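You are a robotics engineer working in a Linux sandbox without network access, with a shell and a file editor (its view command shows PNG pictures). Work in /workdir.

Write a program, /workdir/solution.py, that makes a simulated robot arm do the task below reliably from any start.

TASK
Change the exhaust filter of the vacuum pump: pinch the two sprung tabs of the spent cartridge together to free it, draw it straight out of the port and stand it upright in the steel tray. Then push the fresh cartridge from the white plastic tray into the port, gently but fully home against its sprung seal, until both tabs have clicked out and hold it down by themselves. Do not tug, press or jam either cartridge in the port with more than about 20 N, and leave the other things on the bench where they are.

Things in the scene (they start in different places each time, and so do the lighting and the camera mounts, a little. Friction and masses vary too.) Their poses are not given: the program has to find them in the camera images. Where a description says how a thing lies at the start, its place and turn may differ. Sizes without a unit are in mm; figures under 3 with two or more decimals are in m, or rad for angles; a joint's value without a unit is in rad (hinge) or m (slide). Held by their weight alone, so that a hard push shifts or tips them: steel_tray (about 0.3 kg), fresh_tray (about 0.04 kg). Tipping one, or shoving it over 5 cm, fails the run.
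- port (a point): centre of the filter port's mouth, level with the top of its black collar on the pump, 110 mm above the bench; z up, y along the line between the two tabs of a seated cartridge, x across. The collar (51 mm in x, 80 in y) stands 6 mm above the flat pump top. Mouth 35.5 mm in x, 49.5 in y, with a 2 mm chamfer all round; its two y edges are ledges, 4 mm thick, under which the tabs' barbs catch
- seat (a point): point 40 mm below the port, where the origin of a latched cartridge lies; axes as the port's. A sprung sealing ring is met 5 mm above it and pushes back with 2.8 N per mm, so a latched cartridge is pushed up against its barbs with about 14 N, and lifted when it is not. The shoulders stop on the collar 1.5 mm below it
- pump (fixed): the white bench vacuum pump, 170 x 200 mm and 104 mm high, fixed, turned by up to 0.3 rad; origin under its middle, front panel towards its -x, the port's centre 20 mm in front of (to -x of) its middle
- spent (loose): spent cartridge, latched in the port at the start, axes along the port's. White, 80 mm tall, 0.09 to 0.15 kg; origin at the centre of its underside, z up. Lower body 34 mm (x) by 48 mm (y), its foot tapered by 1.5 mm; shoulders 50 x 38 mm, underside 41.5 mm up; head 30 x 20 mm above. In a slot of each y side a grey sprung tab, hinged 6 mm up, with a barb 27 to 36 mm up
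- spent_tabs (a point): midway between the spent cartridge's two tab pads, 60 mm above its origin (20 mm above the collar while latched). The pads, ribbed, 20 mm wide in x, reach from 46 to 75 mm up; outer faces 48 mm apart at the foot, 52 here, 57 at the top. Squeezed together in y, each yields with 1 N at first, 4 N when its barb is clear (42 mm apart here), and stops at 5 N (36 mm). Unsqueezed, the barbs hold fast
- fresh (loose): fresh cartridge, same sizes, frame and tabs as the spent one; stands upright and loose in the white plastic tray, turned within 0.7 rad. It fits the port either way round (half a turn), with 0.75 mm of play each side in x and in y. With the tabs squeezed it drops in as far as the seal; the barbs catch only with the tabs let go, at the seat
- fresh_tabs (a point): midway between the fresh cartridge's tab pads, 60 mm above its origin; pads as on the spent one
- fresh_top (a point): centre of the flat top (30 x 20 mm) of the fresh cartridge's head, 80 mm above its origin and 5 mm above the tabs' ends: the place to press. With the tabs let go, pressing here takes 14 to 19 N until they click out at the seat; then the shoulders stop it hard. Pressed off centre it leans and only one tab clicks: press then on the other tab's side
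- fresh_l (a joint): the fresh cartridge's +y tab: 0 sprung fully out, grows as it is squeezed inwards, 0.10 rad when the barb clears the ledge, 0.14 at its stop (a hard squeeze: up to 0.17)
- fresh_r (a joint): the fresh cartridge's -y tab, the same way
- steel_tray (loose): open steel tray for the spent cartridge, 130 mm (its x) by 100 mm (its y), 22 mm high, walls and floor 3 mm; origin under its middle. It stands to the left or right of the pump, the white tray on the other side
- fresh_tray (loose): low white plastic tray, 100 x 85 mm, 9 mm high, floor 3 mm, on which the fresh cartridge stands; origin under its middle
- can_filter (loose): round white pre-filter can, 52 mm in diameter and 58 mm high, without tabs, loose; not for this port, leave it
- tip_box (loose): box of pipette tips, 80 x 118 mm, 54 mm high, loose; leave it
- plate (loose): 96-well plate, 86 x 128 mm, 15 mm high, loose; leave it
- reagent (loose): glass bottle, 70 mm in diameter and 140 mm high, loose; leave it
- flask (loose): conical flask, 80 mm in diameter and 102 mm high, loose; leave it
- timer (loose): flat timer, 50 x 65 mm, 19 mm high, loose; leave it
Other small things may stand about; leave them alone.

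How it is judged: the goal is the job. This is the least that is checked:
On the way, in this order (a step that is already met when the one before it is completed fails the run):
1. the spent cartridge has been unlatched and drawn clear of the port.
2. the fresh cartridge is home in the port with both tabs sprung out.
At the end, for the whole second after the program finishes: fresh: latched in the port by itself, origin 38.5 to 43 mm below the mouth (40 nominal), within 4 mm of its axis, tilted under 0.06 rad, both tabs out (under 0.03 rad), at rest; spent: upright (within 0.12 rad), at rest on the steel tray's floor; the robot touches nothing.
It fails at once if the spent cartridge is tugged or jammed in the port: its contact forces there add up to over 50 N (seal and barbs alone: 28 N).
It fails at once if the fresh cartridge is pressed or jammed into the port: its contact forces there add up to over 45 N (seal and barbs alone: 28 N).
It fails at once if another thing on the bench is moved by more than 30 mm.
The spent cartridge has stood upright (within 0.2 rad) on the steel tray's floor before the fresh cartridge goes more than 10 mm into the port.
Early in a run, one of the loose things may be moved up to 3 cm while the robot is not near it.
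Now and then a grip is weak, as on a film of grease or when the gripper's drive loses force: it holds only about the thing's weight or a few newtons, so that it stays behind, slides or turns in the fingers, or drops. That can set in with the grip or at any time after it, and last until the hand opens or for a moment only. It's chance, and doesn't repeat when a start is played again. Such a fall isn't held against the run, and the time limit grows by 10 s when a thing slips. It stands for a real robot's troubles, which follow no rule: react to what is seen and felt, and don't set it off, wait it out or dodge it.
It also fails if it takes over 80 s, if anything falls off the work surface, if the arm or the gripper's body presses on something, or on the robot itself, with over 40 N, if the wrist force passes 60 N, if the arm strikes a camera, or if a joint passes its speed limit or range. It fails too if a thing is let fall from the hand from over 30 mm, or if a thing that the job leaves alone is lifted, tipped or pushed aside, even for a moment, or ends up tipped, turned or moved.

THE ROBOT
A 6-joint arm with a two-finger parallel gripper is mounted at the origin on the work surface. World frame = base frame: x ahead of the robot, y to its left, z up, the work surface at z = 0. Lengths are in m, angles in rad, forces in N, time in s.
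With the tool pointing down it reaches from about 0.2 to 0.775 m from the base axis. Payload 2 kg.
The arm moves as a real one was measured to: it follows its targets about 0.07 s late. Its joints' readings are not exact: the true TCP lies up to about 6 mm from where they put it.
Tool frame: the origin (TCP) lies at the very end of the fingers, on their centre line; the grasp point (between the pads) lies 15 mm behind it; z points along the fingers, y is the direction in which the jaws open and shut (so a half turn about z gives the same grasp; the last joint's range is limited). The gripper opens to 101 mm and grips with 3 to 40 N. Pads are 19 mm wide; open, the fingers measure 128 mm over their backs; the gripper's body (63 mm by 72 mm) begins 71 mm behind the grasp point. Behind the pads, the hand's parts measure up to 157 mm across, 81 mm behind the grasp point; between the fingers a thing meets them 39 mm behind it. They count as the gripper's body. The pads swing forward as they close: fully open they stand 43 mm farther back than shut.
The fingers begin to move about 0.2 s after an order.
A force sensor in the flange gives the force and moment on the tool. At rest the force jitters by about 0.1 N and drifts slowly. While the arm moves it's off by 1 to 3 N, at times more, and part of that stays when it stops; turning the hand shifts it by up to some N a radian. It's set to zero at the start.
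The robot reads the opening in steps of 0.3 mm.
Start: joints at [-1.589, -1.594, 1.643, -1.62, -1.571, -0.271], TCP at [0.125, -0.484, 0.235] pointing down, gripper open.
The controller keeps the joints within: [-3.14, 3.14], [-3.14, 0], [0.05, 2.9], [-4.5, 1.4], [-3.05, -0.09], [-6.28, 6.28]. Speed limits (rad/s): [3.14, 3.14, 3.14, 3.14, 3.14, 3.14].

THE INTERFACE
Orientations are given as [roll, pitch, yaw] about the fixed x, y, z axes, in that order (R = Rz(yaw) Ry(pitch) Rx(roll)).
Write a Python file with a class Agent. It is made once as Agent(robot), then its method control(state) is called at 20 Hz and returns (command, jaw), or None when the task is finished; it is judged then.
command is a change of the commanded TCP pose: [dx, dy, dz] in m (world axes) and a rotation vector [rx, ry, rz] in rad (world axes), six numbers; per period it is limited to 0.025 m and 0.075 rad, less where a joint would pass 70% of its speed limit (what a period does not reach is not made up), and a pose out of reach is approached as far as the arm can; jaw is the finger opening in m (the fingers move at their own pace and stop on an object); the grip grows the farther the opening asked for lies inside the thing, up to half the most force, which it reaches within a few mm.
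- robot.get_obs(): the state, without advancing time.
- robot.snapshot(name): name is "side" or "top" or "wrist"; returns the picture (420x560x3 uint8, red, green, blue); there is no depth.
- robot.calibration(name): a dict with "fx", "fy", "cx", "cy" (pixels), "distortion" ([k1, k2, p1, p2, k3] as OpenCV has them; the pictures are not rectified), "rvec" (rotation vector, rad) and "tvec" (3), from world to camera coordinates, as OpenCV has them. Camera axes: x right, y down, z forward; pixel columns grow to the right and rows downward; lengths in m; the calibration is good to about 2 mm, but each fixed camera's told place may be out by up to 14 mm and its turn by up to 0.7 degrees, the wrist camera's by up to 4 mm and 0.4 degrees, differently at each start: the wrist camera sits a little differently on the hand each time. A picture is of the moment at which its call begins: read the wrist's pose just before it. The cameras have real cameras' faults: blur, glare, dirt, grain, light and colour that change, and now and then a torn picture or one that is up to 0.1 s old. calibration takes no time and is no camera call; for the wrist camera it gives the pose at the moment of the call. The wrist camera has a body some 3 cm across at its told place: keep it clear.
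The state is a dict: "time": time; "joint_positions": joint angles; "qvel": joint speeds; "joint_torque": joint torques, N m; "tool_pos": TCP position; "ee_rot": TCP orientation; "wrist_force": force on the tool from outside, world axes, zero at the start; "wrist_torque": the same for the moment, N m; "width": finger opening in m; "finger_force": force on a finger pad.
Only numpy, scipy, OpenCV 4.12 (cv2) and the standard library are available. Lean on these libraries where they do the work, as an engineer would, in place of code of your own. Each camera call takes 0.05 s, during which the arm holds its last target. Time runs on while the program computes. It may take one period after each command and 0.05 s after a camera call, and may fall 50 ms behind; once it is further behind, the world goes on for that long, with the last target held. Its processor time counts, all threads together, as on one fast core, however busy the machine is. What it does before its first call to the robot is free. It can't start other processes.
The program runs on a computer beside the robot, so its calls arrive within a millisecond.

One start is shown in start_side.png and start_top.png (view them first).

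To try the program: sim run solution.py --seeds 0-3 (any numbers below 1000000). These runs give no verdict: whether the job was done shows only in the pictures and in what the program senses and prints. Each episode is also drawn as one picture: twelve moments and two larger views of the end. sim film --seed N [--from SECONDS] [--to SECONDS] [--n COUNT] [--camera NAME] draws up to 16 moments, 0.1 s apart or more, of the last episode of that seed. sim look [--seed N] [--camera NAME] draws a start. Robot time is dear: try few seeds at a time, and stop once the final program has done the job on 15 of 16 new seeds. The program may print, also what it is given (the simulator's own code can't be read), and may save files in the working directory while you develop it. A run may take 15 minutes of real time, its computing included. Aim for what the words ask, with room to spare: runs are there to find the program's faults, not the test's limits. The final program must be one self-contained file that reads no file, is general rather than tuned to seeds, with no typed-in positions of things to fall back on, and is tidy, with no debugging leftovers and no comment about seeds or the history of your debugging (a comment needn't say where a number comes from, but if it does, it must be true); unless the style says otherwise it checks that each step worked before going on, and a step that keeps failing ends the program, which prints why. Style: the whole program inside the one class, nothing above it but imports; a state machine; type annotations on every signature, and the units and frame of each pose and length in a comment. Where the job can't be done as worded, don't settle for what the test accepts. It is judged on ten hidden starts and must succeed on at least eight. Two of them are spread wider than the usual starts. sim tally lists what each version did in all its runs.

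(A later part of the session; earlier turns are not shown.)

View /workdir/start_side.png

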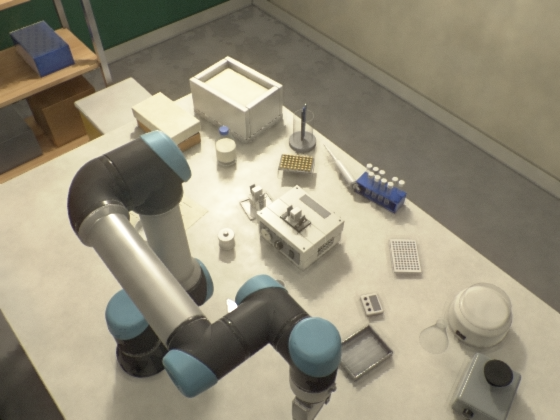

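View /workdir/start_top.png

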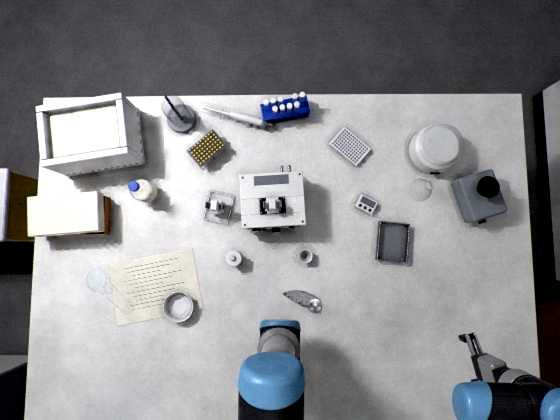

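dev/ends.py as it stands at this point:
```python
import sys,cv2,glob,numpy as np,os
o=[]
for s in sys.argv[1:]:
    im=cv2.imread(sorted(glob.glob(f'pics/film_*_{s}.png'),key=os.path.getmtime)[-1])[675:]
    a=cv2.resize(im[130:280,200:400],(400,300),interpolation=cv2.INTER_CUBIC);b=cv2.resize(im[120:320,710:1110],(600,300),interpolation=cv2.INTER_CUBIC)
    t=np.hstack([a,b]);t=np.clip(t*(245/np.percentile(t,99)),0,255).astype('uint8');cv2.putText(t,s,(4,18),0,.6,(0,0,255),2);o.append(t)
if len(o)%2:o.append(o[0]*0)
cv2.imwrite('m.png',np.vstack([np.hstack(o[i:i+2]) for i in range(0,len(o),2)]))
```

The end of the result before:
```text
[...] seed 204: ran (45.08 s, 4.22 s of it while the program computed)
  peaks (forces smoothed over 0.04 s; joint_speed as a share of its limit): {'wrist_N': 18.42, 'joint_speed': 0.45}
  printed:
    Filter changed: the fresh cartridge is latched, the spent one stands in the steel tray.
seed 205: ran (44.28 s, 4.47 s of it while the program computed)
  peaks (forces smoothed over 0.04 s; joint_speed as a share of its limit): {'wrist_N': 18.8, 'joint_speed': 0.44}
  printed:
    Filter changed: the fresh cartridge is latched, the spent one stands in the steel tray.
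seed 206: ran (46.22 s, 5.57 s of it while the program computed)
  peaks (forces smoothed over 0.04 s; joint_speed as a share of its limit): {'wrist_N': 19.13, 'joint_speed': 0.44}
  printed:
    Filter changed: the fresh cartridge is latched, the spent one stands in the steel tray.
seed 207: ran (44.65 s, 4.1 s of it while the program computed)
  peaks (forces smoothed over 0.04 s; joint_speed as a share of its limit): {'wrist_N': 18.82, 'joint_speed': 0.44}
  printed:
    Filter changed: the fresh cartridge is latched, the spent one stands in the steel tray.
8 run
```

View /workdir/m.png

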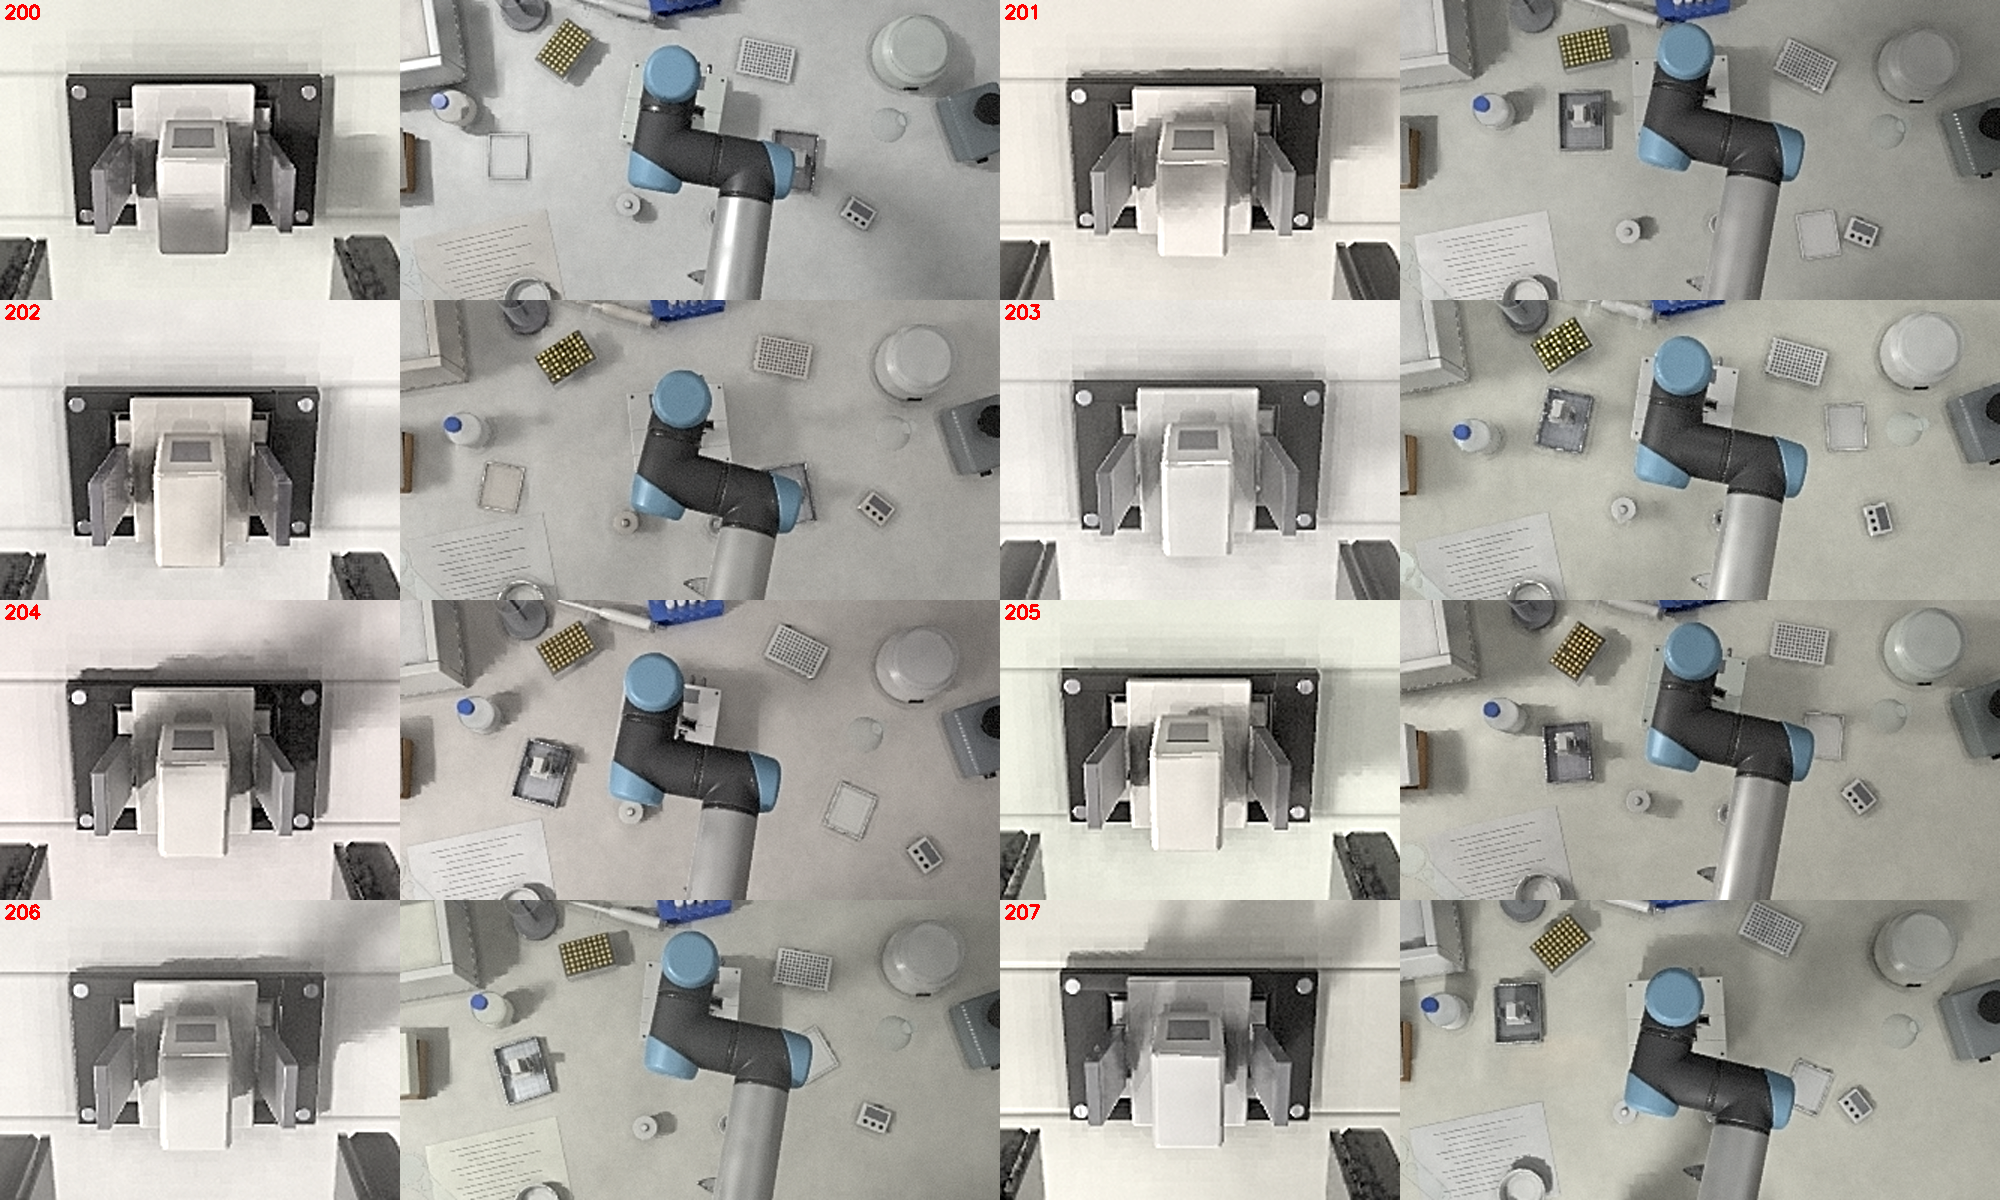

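```bash
cd /workdir; md5sum solution.py; sim run solution.py --seeds 208-215 | grep -v drawn; python3 dev/ends.py $(seq 208 215)
```

```text
356421c4426a6250d88e3e095e6ae1dc  solution.py
seed 208: ran (44.49 s, 4.29 s of it while the program computed)
  peaks (forces smoothed over 0.04 s; joint_speed as a share of its limit): {'wrist_N': 19.37, 'joint_speed': 0.55}
  printed:
    Filter changed: the fresh cartridge is latched, the spent one stands in the steel tray.
seed 209: ran (44.82 s, 4.27 s of it while the program computed)
  peaks (forces smoothed over 0.04 s; joint_speed as a share of its limit): {'wrist_N': 18.65, 'joint_speed': 0.49}
  printed:
    Filter changed: the fresh cartridge is latched, the spent one stands in the steel tray.
seed 210: ran (46.08 s, 6.52 s of it while the program computed)
  peaks (forces smoothed over 0.04 s; joint_speed as a share of its limit): {'wrist_N': 17.92, 'joint_speed': 0.44}
  printed:
    Filter changed: the fresh cartridge is latched, the spent one stands in the steel tray.
seed 211: ran (44.26 s, 4.16 s of it while the program computed)
  peaks (forces smoothed over 0.04 s; joint_speed as a share of its limit): {'wrist_N': 18.79, 'joint_speed': 0.44}
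  printed:
    Filter changed: the fresh cartridge is latched, the spent one stands in the steel tray.
seed 212: ran (45.88 s, 4.42 s of it while the program computed)
  peaks (forces smoothed over 0.04 s; joint_speed as a share of its limit): {'wrist_N': 19.03, 'joint_speed': 0.61}
  printed:
    Filter changed: the fresh cartridge is latched, the spent one stands in the steel tray.
seed 213: ran (44.82 s, 5.77 s of it while the program computed)
  peaks (forces smoothed over 0.04 s; joint_speed as a share of its limit): {'wrist_N': 18.74, 'joint_speed': 0.52}
  printed:
    Filter changed: the fresh cartridge is latched, the spent one stands in the steel tray.
seed 214: ran (27.87 s, 3.62 s of it while the program computed)
  peaks (forces smoothed over 0.04 s; joint_speed as a share of its limit): {'wrist_N': 28.78, 'joint_speed': 0.44}
  printed:
    Gave up in state 'pinch' (fresh cartridge): the arm does not reach its goal.
seed 215: ran (44.77 s, 4.07 s of it while the program computed)
  peaks (forces smoothed over 0.04 s; joint_speed as a share of its limit): {'wrist_N': 17.86, 'joint_speed': 0.55}
  printed:
    Filter changed: the fresh cartridge is latched, the spent one stands in the steel tray.
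8 run
```

```bash
cd /workdir; sim film --seed 214 --from 23 --to 28 --n 12; ls -t *.png | head -5; cat solution.py
```

View /workdir/m.png

```text
picture: /workdir/pics/part_3_214.png
m.png
m2.png
start_side.png
start_top.png
from collections import Counter
from collections.abc import Generator, Iterable, Sequence
from types import SimpleNamespace
from typing import Any

import cv2
import numpy as np
from numpy.lib.stride_tricks import sliding_window_view
from scipy.optimize import least_squares
from scipy.spatial.transform import Rotation


class Agent:
    """Changes the vacuum pump's exhaust filter.

    A state machine: each state is a generator that yields one command per control
    period and returns the name of the next state.

        survey -> find_port -> pinch -> lift -> stand -> check_standing     (spent)
               -> approach -> pinch -> lift -> insert -> press -> done      (fresh)
        after a slip:  search -> pinch | press | approach | raise_fallen

    Units and frames: m, rad, N and s, except box models (mm) and pictures (pixels).
    A pose is a 4x4 matrix, in the world (base) frame as the joint readings give it,
    unless its comment names another frame. The port, cartridge, tray and tool frames
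    are those of the task description.
    """

    Steps = Generator[np.ndarray, None, Any]  # yields commands, returns a result
    Match = tuple[float, np.ndarray]  # edge score (-1 to 1), pose (world)
    View = SimpleNamespace  # a picture's gradients and its camera's calibration

    class Dropped(Exception):
        """The fingers have closed on nothing while carrying a cartridge."""

    class Failed(Exception):
        """The job cannot go on."""

    PERIOD = 0.05  # s
    MAX_VISITS = 7  # how often one state may be entered
    MAX_SETBACKS = 4  # how often one state may fail

    PORT_HEIGHT = 0.110  # m, mouth above the bench
    SEAT_DEPTH = 0.040  # m, latched cartridge's origin below the mouth
    SEAL_DEPTH = 0.035  # m, the same for one that rests on the seal
    GUIDED_DEPTH = 0.022  # m, from here on the port holds a cartridge upright
    PUMP_CENTRE = np.array([0.020, 0.0, -0.058])  # m, port frame
    PUMP_HALF = np.array([0.085, 0.100, 0.052])  # m, half sizes, port frame
    PUMP_TOP = 0.104  # m above the bench
    TRAY_FLOOR = 0.003  # m above the bench
    CARTRIDGE_HEIGHT = 0.080  # m

    JAW_OPEN = 0.101  # m
    JAW_CLEAR = 0.067  # m, clears the sprung-out tabs
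    TAB_WIDTH = 0.036  # m, over the fully squeezed tabs
    HEAD_WIDTH = 0.029  # m, over the head, along the cartridge's x
    SQUEEZE = 0.008  # m, asked inside the thing for the full grip
    GRASP_HEIGHT = 0.049  # m, TCP above the origin of a pinched cartridge
    CARRY_CLEARANCE = 0.048  # m, a carried cartridge's foot above the mouth: passes over the bottle
    CHECK_HEIGHT = 0.060  # m, TCP above the mouth while the tabs are looked at
    TRAVEL_HEIGHT = 0.200  # m, empty TCP above the bench
    TAB_STEP = 0.0002  # m, between the samples of a tab's profile
    CARRY_SPEED = 0.28  # m/s
    PRESS_FORCE = 18.0  # N, at which the first press stops
    UP = np.array([0.0, 0.0, 1.0])  # direction, world
    DOWN = np.diag([1.0, -1.0, -1.0, 1.0])  # tool pointing down, in an upright frame

    # How a box of a model compares with what lies around it in the picture.
    DARK, EITHER, BRIGHT, HIDES = -1, 0, 1, 2
    UPRIGHT = (0.01, 0.01, 0, 0, 0, 0.1)  # m and rad, world: fit only a thing's x, y and yaw
    MARGIN = 240  # pixels of padding around the vote maps

    def __init__(self, robot: Any) -> None:
        cv2.setNumThreads(1)
        self.robot = robot
        self.obs: dict[str, Any] = {}
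        self.state = "survey"
        self.steps = self.survey()
        self.visits: Counter[str] = Counter()
        self.setbacks: Counter[str] = Counter()
        self.part = "spent"  # the cartridge being worked on
        self.jaw = self.JAW_OPEN  # m, commanded opening
        self.force_zero = np.zeros(3)  # N, world
        self.camera_shift = np.zeros(3)  # m, tool frame: wrist camera's told minus true place
        self.bench = 0.0  # m, world z of the bench
        self.latched_tabs: list[np.ndarray] = []  # how the tabs of a latched cartridge look
        self.press_offset = 0.0  # m, along the port's y
        self.target: np.ndarray | None = None  # commanded TCP pose, world
        self.held: np.ndarray | None = None  # gripped cartridge's pose, tool frame
        self.port = np.eye(4)  # pose, world
        self.cartridge = np.eye(4)  # where the cartridge was last known to be, world
        self.steel_trays: list[np.ndarray] = []  # likely poses, best first, world
        self.fresh_places: list[np.ndarray] = []  # the same for the fresh cartridge on its tray
        self.lookouts: dict[str, tuple[np.ndarray, Agent.View]] = {}  # TCP pose (world), picture from there

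    def control(self, state: dict[str, Any]) -> tuple[np.ndarray, float] | None:
        self.obs = state
        if self.target is None:
            self.target = self.tool()
        try:
            while self.state != "done":
                try:
                    return next(self.steps), self.jaw
                except StopIteration as end:
                    self.enter(end.value)
                except self.Dropped:
                    self.enter(self.setback("the cartridge slipped out of the fingers", "search"))
        except self.Failed as reason:
            print(f"Gave up in state '{self.state}' ({self.part} cartridge): {reason}.")
            return None
        print("Filter changed: the fresh cartridge is latched, the spent one stands in the steel tray.")
        return None

    def enter(self, state: str) -> None:
        self.visits[state] += 1
        if self.visits[state] > self.MAX_VISITS:
            raise self.Failed(f"'{state}' has been tried too often")
        self.state = state
        if state != "done":
            self.steps = getattr(self, state)()

    def setback(self, reason: str, next_state: str) -> str:
        """Counts a failed step; gives the state that retries it, or ends the job."""
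        self.setbacks[self.state] += 1
        if self.setbacks[self.state] >= self.MAX_SETBACKS:
            raise self.Failed(reason)
        print(f"{self.obs['time']:.1f} s, {self.state} ({self.part}): {reason}; going on with '{next_state}'.")
        return next_state

    # ------------------------------------------------------------------ states

    def survey(self) -> Steps:
        """Finds the pump from above, then the two trays with the wrist camera."""
        reach = 0.49  # m, world x of the middle of the arm's working range
        self.jaw = self.JAW_OPEN
        self.camera_shift = np.zeros(3)
        overview = top = self.look("top")
        if self.visits["survey"]:  # what the top camera showed has led nowhere
            yield from self.move(self.lookout(np.array([reach + 0.08, 0.0]), 0.42))  # m, world
            overview = self.look()
        score, self.port = self.scan(overview, self.pump_model(), (reach, 0, self.PORT_HEIGHT), 4, 0.14, 0.7)[0]
        if score < 0.25:
            return self.setback("the pump is not seen", "survey")

        shifts = [self.finger_shift(self.look())]  # m, tool frame
        sides = []
        for name, side in (("right", -1), ("left", 1)):
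            centre = np.array([reach, self.port[1, 3] + side * 0.29, 0.0])  # m, world
            yield from self.move(self.lookout(centre, 0.39))  # m, world z
            view = self.look()
            self.lookouts[name] = self.target, view
            shifts.append(self.finger_shift(view))
            sides.append((self.steel_candidates(view, top, centre), view, centre))
        self.camera_shift = np.median(shifts, axis=0)

        ways = []  # the trays stand on opposite sides
        best_steel = max(steel[0][0] for steel, _, _ in sides)
        for (steel, _, _), (_, view, centre) in (sides, sides[::-1]):
            if steel[0][0] > best_steel - 0.25:
                fresh = self.fresh_candidates(view, centre)
                ways.append((steel[0][0] + fresh[0][0], (steel, fresh)))
        steel, fresh = self.ranked(ways)[0][1]
        self.steel_trays = [pose for _, pose in steel[:3]]
        self.fresh_places = [pose for _, pose in fresh[:4]]
        return "find_port"

    def find_port(self) -> Steps:
        """Measures the port from close by, and the look of a latched cartridge's tabs."""
        for height, radius, turn in ((0.14, 0.05, 0.12), (self.CHECK_HEIGHT, 0.004, 0.0)):  # m, m, rad
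            yield from self.move(self.over(self.port, height))
            yield from self.await_jaw()
            view = self.look()
            if self.jaw == self.JAW_OPEN:
                self.lookouts["pump"] = self.target, view
            guesses = [pose for error in (-0.006, 0.0, 0.006)  # m, of the arm's height
                       for pose in self.turned(self.in_port(error), turn, 0.02)]
            score, pose = self.locate(view, self.pump_model(), guesses, radius, (0.01, 0.01, 0.005, 0.01, 0.01, 0.1))
            if score < 0.35:
                return self.setback("the port is not seen", "survey")
            self.port = self.level(pose)
            self.jaw = self.JAW_CLEAR
        self.bench = self.port[2, 3] - self.PORT_HEIGHT
        self.cartridge = self.in_port(self.SEAT_DEPTH)
        self.latched_tabs = self.tab_profiles(view)
        return "pinch"

    def approach(self) -> Steps:
        """Hovers over an upright cartridge and measures it."""
        self.jaw = self.JAW_CLEAR
        self.cartridge = self.facing_ahead(self.cartridge)
        yield from self.travel(self.over(self.cartridge, 0.15))  # m above its origin
        for radius, turn in ((0.045, np.pi / 2), (0.012, 0.3), (0.012, 0.3)):  # m, rad
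            guesses = self.turned(self.cartridge, turn, 0.075)
            score, pose = self.locate(self.look(), self.cartridge_model(), guesses, radius, self.UPRIGHT)
            if score < 0.19:
                if self.part == "fresh" and len(self.fresh_places) > 1:
                    self.fresh_places.pop(0)
                    return self.setback("no cartridge stands here", self.take_up_fresh())
                return self.setback("no cartridge stands here", "search")
            change = np.linalg.inv(self.cartridge) @ pose  # pose, cartridge frame
            self.cartridge = self.facing_ahead(pose)
            if radius < 0.02 and np.linalg.norm(change[:2, 3]) < 0.003 and abs(self.yaw(change)) < 0.06:
                break
            yield from self.move(self.over(self.cartridge, 0.10))  # m above its origin
        if self.part == "fresh" and np.linalg.norm((self.cartridge - self.fresh_places[0])[:2, 3]) < 0.06:
            self.fresh_places = [self.cartridge]
        return "pinch"

    def pinch(self) -> Steps:
        """Squeezes the tabs of the upright cartridge under the hand."""
        docked = self.depth(self.cartridge) > 0
        grasped = self.cartridge  # pose, world
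        if self.depth(grasped) > self.SEAL_DEPTH:  # the seal lifts it when the barbs let go
            grasped = self.in_port(self.SEAL_DEPTH)
        swing = self.pad_setback(self.JAW_CLEAR) - self.pad_setback(self.TAB_WIDTH)  # m, along the tool's z
        yield from self.move(self.over(grasped, self.GRASP_HEIGHT - swing), 0.15)
        if (yield from self.grip(grasped, self.TAB_WIDTH)):
            return "lift"
        yield from self.release()
        return self.setback("the tabs are not squeezed firmly", "search" if docked else "approach")

    def lift(self) -> Steps:
        """Takes the pinched cartridge straight up, to the carrying height."""
        depth = self.depth(self.carried())  # m below the mouth
        if depth > 0 and not (yield from self.slide(self.UP, depth + 0.003, 0.035, 10.0)):
            yield from self.release()
            return self.setback("the cartridge sticks in the port", "search")
        rise = max(self.port[2, 3] + self.CARRY_CLEARANCE - (self.target @ self.held)[2, 3], 0.015)  # m
        yield from self.move(self.pose((0, 0, rise)) @ self.target, self.CARRY_SPEED)
        self.track_held(self.look())
        sag = self.port[2, 3] + self.CARRY_CLEARANCE - self.carried()[2, 3]  # m, slid in the fingers
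        if sag > 0.006:
            yield from self.move(self.pose((0, 0, sag)) @ self.target, self.CARRY_SPEED)
        return "stand" if self.part == "spent" else "insert"

    def stand(self) -> Steps:
        """Carries the spent cartridge over the steel tray and stands it in the middle."""
        tray = self.on_floor(self.steel_trays[0])  # pose, world
        yield from self.move(self.over(tray, self.target[2, 3] - tray[2, 3]), self.CARRY_SPEED)
        view = self.look()
        self.track_held(view)
        if not self.refind_steel_tray(view):
            return self.setback("the steel tray is not seen", "stand")
        yield from self.set_down(self.on_floor(self.steel_trays[0]))
        return "check_standing"

    def check_standing(self) -> Steps:
        """Checks that the spent cartridge stands upright inside the steel tray."""
        yield from self.move(self.over(self.cartridge, 0.11))  # m above its origin
        score, pose = self.locate(self.look(), self.cartridge_model(), self.turned(self.cartridge, 0.3, 0.1),
                                  0.02, (0.01, 0.01, 0.002, 0.02, 0.02, 0.1))
        if score < 0.18 or not self.stands_in_tray(pose):
            return self.setback("it is not seen standing in the steel tray", "search")
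        return self.take_up_fresh()

    def insert(self) -> Steps:
        """Lowers the pinched fresh cartridge into the port, as far as the seal."""
        yield from self.move(self.over(self.port, self.target[2, 3] - self.port[2, 3]), self.CARRY_SPEED)
        self.track_held(self.look())
        yield from self.move(self.hand_for(self.in_port(-0.004)), 0.12)  # m above the mouth, m/s
        yield from self.tare()
        if (yield from self.slide(-self.UP, 0.022, 0.018, 8.0)):  # m, m/s, N: through the mouth
            yield from self.slide(-self.UP, 0.022, 0.022, 6.0)  # m, m/s, N: on to the seal
        yield from self.wait(0.15)
        self.track_held(self.look())
        depth = self.depth(self.carried())  # m below the mouth
        if depth < self.GUIDED_DEPTH:
            return self.setback(f"it stopped {1000 * depth:.0f} mm into the port", "lift")
        yield from self.release()
        self.cartridge = self.in_port(min(depth, self.SEAL_DEPTH))
        return "press"

    def press(self) -> Steps:
        """Presses on the head with shut fingers, then checks that the barbs hold."""
        top = self.cartridge @ self.pose((0, self.press_offset, self.CARTRIDGE_HEIGHT))  # pose, world
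        yield from self.move(self.over(top, 0.015), 0.25)  # m above the head, m/s
        self.jaw = 0.0
        yield from self.await_jaw()
        yield from self.move(self.over(top, 0.007))  # m above the head
        yield from self.tare()

        limit = self.PRESS_FORCE + min(self.setbacks["press"], 2) * 0.75  # N
        lowest = self.port[2, 3] + self.CARTRIDGE_HEIGHT - self.SEAT_DEPTH - 0.007  # m, world z
< truncated lines 289-804 >
...ORMED)
            shifts.append((first - likeness.argmax()) * self.TAB_STEP)
        return np.array(shifts)

    def without_collar(self, view: View) -> View:
        """Blanks the empty port, whose edges can pass for a cartridge's."""
        corners = np.array([(1, 1, 0), (1, -1, 0), (-1, -1, 0), (-1, 1, 0)]) * (0.029, 0.044, 0)  # m, port frame
        pixels = np.clip(self.project(view, self.port, corners), -5000, 5000).astype(np.int32)
        for gradient in (view.gx, view.gy):
            cv2.fillConvexPoly(gradient, pixels, 0.0)
        return view

    def new_arrivals(self, view: View, before: View, support: float) -> list[np.ndarray]:
        """Places (m, world, at z `support`) where a cartridge seems to be that was not there before.

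        Both pictures are taken from the same pose.
        """
        ratio = cv2.GaussianBlur(np.log((view.grey + 10) / (before.grey + 10)), (0, 0), 1.5)
        changed = (np.abs(ratio - cv2.blur(ratio, (71, 71))) > 0.09).astype(np.uint8)
        changed = cv2.morphologyEx(changed, cv2.MORPH_OPEN, np.ones((4, 4), np.uint8))
        near_change = cv2.dilate(changed, np.ones((21, 21), np.uint8))
        view.gx *= near_change
        view.gy *= near_change

        on_pump = support > self.bench + self.PUMP_TOP / 2
        other = (self.fresh_places if self.part == "spent" else self.steel_trays)[0][:2, 3]  # m, world
        tiles: Counter[tuple[float, ...]] = Counter()
        for pixel in np.argwhere(changed[::4, ::4])[:, ::-1] * 4.0:
            place = self.unproject(view, pixel, support + 0.025)[:2]  # m, world
            if (self.over_pump(self.unproject(view, pixel, self.bench + self.PUMP_TOP + 0.02), 0.0) == on_pump
                    and np.linalg.norm(place - other) > 0.07):  # not the other cartridge
                tiles[tuple(np.round(place / 0.08))] += 1
        model, found = self.cartridge_model("lying"), []
        for tile, _ in tiles.most_common(7):
            guesses = self.rest_poses(np.append(0.08 * np.array(tile), support), np.pi / 14)
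            for _, guess in self.sweep(view, model, guesses, 0.05, 2)[:2]:
                score, pose = self.polish(view, model, guess, self.UPRIGHT, (4, 2))
                middle = pose @ (0, 0, 0.04, 1)  # m, world
                if score > 0.1 and self.over_pump(middle, 0.0) == on_pump:
                    found.append((score, self.pose((middle[0], middle[1], support))))
        return [pose[:3, 3] for _, pose in self.distinct(found, 0.045)[:2]]

    def resting_cartridge(self, view: View, place: np.ndarray) -> Match:
        """The best match of a standing or lying cartridge near a place (m, world) on its support."""
        guesses = self.rest_poses(place, np.pi / 24)
        standing = self.locate(view, self.cartridge_model(), [pose for pose in guesses if pose[2, 2] > 0.8],
                               0.04, self.UPRIGHT)
        model = self.cartridge_model("lying")
        rough = self.sweep(view, model, [pose for pose in guesses if pose[2, 2] < 0.8], 0.04, 2)[:3]
        return self.ranked([standing] + [self.locate(view, model, self.rocked(pose), 0.006,
                                                     (0.01, 0.01, 0.003, 0.05, 0.05, 0.1)) for _, pose in rough])[0]

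    def look(self, camera: str = "wrist") -> View:
        """Takes the median of three pictures, which drops a torn or stale one."""
        self.obs = self.robot.get_obs()
        calibration = self.robot.calibration(camera)
        pictures = [self.robot.snapshot(camera).mean(axis=2, dtype=np.float32) for _ in range(3)]
        return self.make_view(np.median(pictures, axis=0), calibration, camera)

    def make_view(self, grey: np.ndarray, calibration: dict[str, Any], camera: str) -> View:
        from_world = self.rigid(calibration["tvec"], calibration["rvec"])  # the world's pose, camera frame
        if camera == "wrist":
            from_world = from_world @ self.pose(self.tool()[:3, :3] @ self.camera_shift)
        grey = cv2.GaussianBlur(grey, (0, 0), 0.9)
        brightness = 8 * (cv2.blur(grey, (21, 21)) + 10.0)
        matrix = [[calibration["fx"], 0, calibration["cx"]], [0, calibration["fy"], calibration["cy"]], [0, 0, 1]]
        return SimpleNamespace(
            grey=grey, gx=cv2.Sobel(grey, cv2.CV_32F, 1, 0) / brightness,
            gy=cv2.Sobel(grey, cv2.CV_32F, 0, 1) / brightness,
            matrix=np.array(matrix, float), distortion=np.asarray(calibration["distortion"], float),
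            from_world=from_world, votes=None)

    # ------------------------------------------------------------ edge matcher

    @staticmethod
    def ranked(scored: Iterable[tuple[float, Any]]) -> list[tuple[float, Any]]:
        scored = list(scored)
        return [scored[index] for index in np.argsort([-score for score, _ in scored])]

    def distinct(self, matches: Iterable[Match], apart: float) -> list[Match]:
        """The matches, best first, without those within `apart` (m) of a better one."""
        kept: list[Agent.Match] = []
        for score, pose in self.ranked(matches):
            if all(np.linalg.norm((pose - other)[:3, 3]) > apart for _, other in kept):
                kept.append((score, pose))
        return kept

    def scan(self, view: View, model: np.ndarray, centre: Sequence[float], count: int, size: float,
             span: float) -> list[Match]:
        """Distinct upright matches in tiles of `size` (m) around `centre` (m, world), yaw within `span` (rad)."""
        offsets = (np.arange(count) - (count - 1) / 2) * size  # m
        rough = [self.sweep(view, model, self.turned(self.pose(np.add(centre, (x, y, 0))), span, span / 9),
                            0.55 * size)[0] for x in offsets for y in offsets]
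        return self.distinct([self.polish(view, model, guess, self.UPRIGHT, (4, 2))
                              for _, guess in self.ranked(rough)[:8]], 0.012)

    def locate(self, view: View, model: np.ndarray, guesses: Sequence[np.ndarray], radius: float,
               sigma: Sequence[float]) -> Match:
        """The best match within `radius` (m) of any of the guessed poses (world)."""
        rough = self.sweep(view, model, guesses, radius)[:3]
        if radius > 0.015:  # a long shift changes the perspective: sweep again from where it led
            shift = (rough[0][1] - guesses[0])[:3, 3] * (1, 1, 0)  # m, world
            rough[2:] = self.sweep(view, model, [self.pose(shift) @ guess for guess in guesses], 0.008)[:2]
        return self.ranked(self.polish(view, model, pose, sigma, (5, 2.5, 1.5)) for _, pose in rough)[0]

    def sweep(self, view: View, model: np.ndarray, guesses: Sequence[np.ndarray], radius: float,
              stride: int = 1) -> list[Match]:
        """Shifts each guessed pose (world) levelly by up to `radius` (m) to where its outline fits best."""
        votes, found = self.votes(view), []
        for guess in guesses:
            anchor = guess[:3, :3] @ model[0, :3] / 1000 + guess[:3, 3]  # m, world
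            distance = max((view.from_world @ np.append(anchor, 1))[2], 0.05)  # m
            reach = min(round(radius * view.matrix[0, 0] / distance), self.MARGIN // 2 - 1)  # pixels
            _, pixels, normals, signed = self.outline(view, model, guess, 4)
            kinds = np.round(np.arctan2(normals[:, 1], normals[:, 0]) * 8 / np.pi).astype(int) % 16
            kinds = np.where(signed, kinds, 16 + kinds % 8)
            windows = sliding_window_view(votes, (2 * reach + 1,) * 2, axis=(1, 2))[..., ::stride, ::stride]
            corners = np.round(pixels).astype(int) + self.MARGIN - reach
            columns, rows = np.clip(corners, 0, (windows.shape[2] - 1, windows.shape[1] - 1)).T
            _, score, _, best = cv2.minMaxLoc(windows[kinds, rows, columns].mean(axis=0))
            pixel = self.project(view, np.eye(4), anchor[None])[0] + np.array(best) * stride - reach
            found.append((score, self.pose(self.unproject(view, pixel, anchor[2]) - anchor) @ guess))
        return self.ranked(found)

    def polish(self, view: View, model: np.ndarray, guess: np.ndarray, sigma: Sequence[float],
               reaches: Sequence[float]) -> Match:
        """Fits a pose (world) to the edges found within each of `reaches` (pixels) in turn.

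        sigma: the guess's uncertainty along (m) and about (rad) the world's axes; 0 holds it fixed.
        """
        scales = np.diag(sigma)[:, np.flatnonzero(sigma)]

        def moved(change: np.ndarray) -> np.ndarray:
            shift, turn = np.split(scales @ change, 2)
            return self.rigid(guess[:3, 3] + shift, turn) @ self.pose(-guess[:3, 3]) @ guess

        def residuals(change: np.ndarray) -> np.ndarray:
            misses = ((self.project(view, moved(change), points) - edges) * normals).sum(axis=1)
            return np.append(weights * misses, 0.4 * change)

        change = np.zeros(scales.shape[1])
        for reach in reaches:
            points, pixels, normals, signed = self.outline(view, model, moved(change), 3)
            offsets = np.arange(-reach - 0.5, reach + 0.6, 0.5)
            slopes = self.slope(view, pixels[:, None] + offsets[:, None] * normals[:, None], normals[:, None])
            slopes = np.maximum(slopes, -slopes * np.where(signed, 0.2, 1.0)[:, None])
            before, middle, after = slopes[:, :-2], slopes[:, 1:-1], slopes[:, 2:]
            peaks = np.where((middle >= before) & (middle > after), middle, 0)
            between = np.clip(0.25 * (after - before) / np.maximum(2 * middle - before - after, 1e-9), -0.25, 0.25)
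            best = np.arange(len(peaks)), (peaks * np.exp(-(offsets[1:-1] / reach) ** 2)).argmax(axis=1)
            edges = pixels + (offsets[1:-1] + between)[best][:, None] * normals
            weights = peaks[best] / (peaks[best] + 0.02)
            change = least_squares(residuals, change, loss="cauchy", f_scale=reach / 4, max_nfev=5, xtol=1e-2).x
        return self.sweep(view, model, [moved(change)], 0.0)[0]

    def outline(self, view: View, model: np.ndarray, pose: np.ndarray, spacing: float) -> tuple[np.ndarray, ...]:
        """Samples the boxes' visible silhouettes, about `spacing` pixels apart, at a pose (world).

        Returns the points (m, model frame), their pixels, the normals towards the
        brighter side, and whether that side is known.
        """
        eye = np.linalg.inv(view.from_world @ pose)[:3, 3]  # m, model frame
        centres, halves = model[:, :3] / 1000, model[:, 3:6] / 2000  # m
        turns = Rotation.from_euler("x", model[:, 6:7]).as_matrix()
        eyes = np.einsum("bij,bi->bj", turns, eye - centres)  # m, each box's frame
        step = spacing * np.linalg.norm(eye) / view.matrix[0, 0]  # m
        points, directions, owners = [], [], []
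        for box in np.flatnonzero(model[:, 7] != self.HIDES):
            half = halves[box]
            for a, b, c in ((0, 1, 2), (1, 2, 0), (2, 0, 1)):
                count = round(2 * half[a] / step)
                for side_b, side_c in ((1, 1), (1, -1), (-1, 1), (-1, -1)):
                    if count and (side_b * eyes[box, b] > half[b]) != (side_c * eyes[box, c] > half[c]):
                        edge = np.empty((count, 3))
                        edge[:, a] = (np.arange(1, 2 * count, 2) / count - 1) * half[a]
                        edge[:, b], edge[:, c] = side_b * half[b], side_c * half[c]
                        points.append(edge @ turns[box].T + centres[box])
                        directions += [turns[box, :, a]] * count
                        owners += [box] * count
        points = np.vstack(points)

        local = np.einsum("bij,nbi->nbj", turns, points[:, None] - centres)
        inner, rays = np.maximum(halves - 2e-4, 0), eyes - local + 1e-12
        crossings = np.stack([(-inner - local) / rays, (inner - local) / rays])
        hidden = np.maximum(crossings.min(axis=0).max(axis=2), 0) < crossings.max(axis=0).min(axis=2)
        seen = ~hidden.any(axis=1)
        points, directions, owners = points[seen], np.array(directions)[seen], np.array(owners)[seen]

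        everything = self.project(view, pose, np.vstack([points, points + 1e-3 * directions, centres]))
        pixels, ahead, middles = np.split(everything, [len(points), 2 * len(points)])
        normals = (ahead - pixels) @ np.array([[0, 1], [-1, 0]])
        normals /= np.linalg.norm(normals, axis=1, keepdims=True) + 1e-9
        normals *= np.sign(((middles[owners] - pixels) * normals).sum(axis=1, keepdims=True))
        normals[model[owners, 7] == self.DARK] *= -1
        return points, pixels, normals, model[owners, 7] != self.EITHER

    def votes(self, view: View) -> np.ndarray:
        """Padded maps of how well each pixel fits an edge: 16 signed directions, then 8 unsigned."""
        if view.votes is None:
            size = cv2.magnitude(view.gx, view.gy) + 1e-9
            strength = size / (size + 0.02)
            view.votes = np.zeros((24, *np.add(size.shape, 2 * self.MARGIN)), np.float32)
            maps = view.votes[:, self.MARGIN:-self.MARGIN, self.MARGIN:-self.MARGIN]
            for index, angle in enumerate(np.arange(8, dtype=np.float32) * np.pi / 8):
                cosine = (view.gx * np.cos(angle) + view.gy * np.sin(angle)) / size
                square = cosine * cosine
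                signed = strength * cosine * square * square
                unsigned = signed * cosine - strength * (5 / 16)  # zero on a random texture
                maps[index] = 0.55 * unsigned + 0.45 * signed  # a shadow can turn an edge's contrast round
                maps[index + 8] = 0.55 * unsigned - 0.45 * signed
                maps[index + 16] = unsigned
        return view.votes

    @staticmethod
    def slope(view: View, pixels: np.ndarray, normals: np.ndarray) -> np.ndarray:
        """Relative change of brightness per pixel along the normals, on a grid of pixels."""
        grid = pixels.astype(np.float32)
        return (cv2.remap(view.gx, grid, None, cv2.INTER_CUBIC) * normals[..., 0]
                + cv2.remap(view.gy, grid, None, cv2.INTER_CUBIC) * normals[..., 1])

    @staticmethod
    def project(view: View, pose: np.ndarray, points: np.ndarray) -> np.ndarray:
        """Pixels of points (m) given in the frame of a pose (world)."""
        seen = view.from_world @ pose  # pose, camera frame
        return cv2.projectPoints(np.ascontiguousarray(points, float), cv2.Rodrigues(seen[:3, :3])[0],
                                 seen[:3, 3].copy(), view.matrix, view.distortion)[0][:, 0]

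    @staticmethod
    def unproject(view: View, pixel: np.ndarray, height: float) -> np.ndarray:
        """The point (m, world) seen at a pixel that lies at world z `height` (m)."""
        camera = np.linalg.inv(view.from_world)  # pose, world
        ray = camera[:3, :3] @ np.append(cv2.undistortPoints(pixel.reshape(1, 1, 2), view.matrix, view.distortion), 1)
        return camera[:3, 3] + ray * (height - camera[2, 3]) / ray[2]
```

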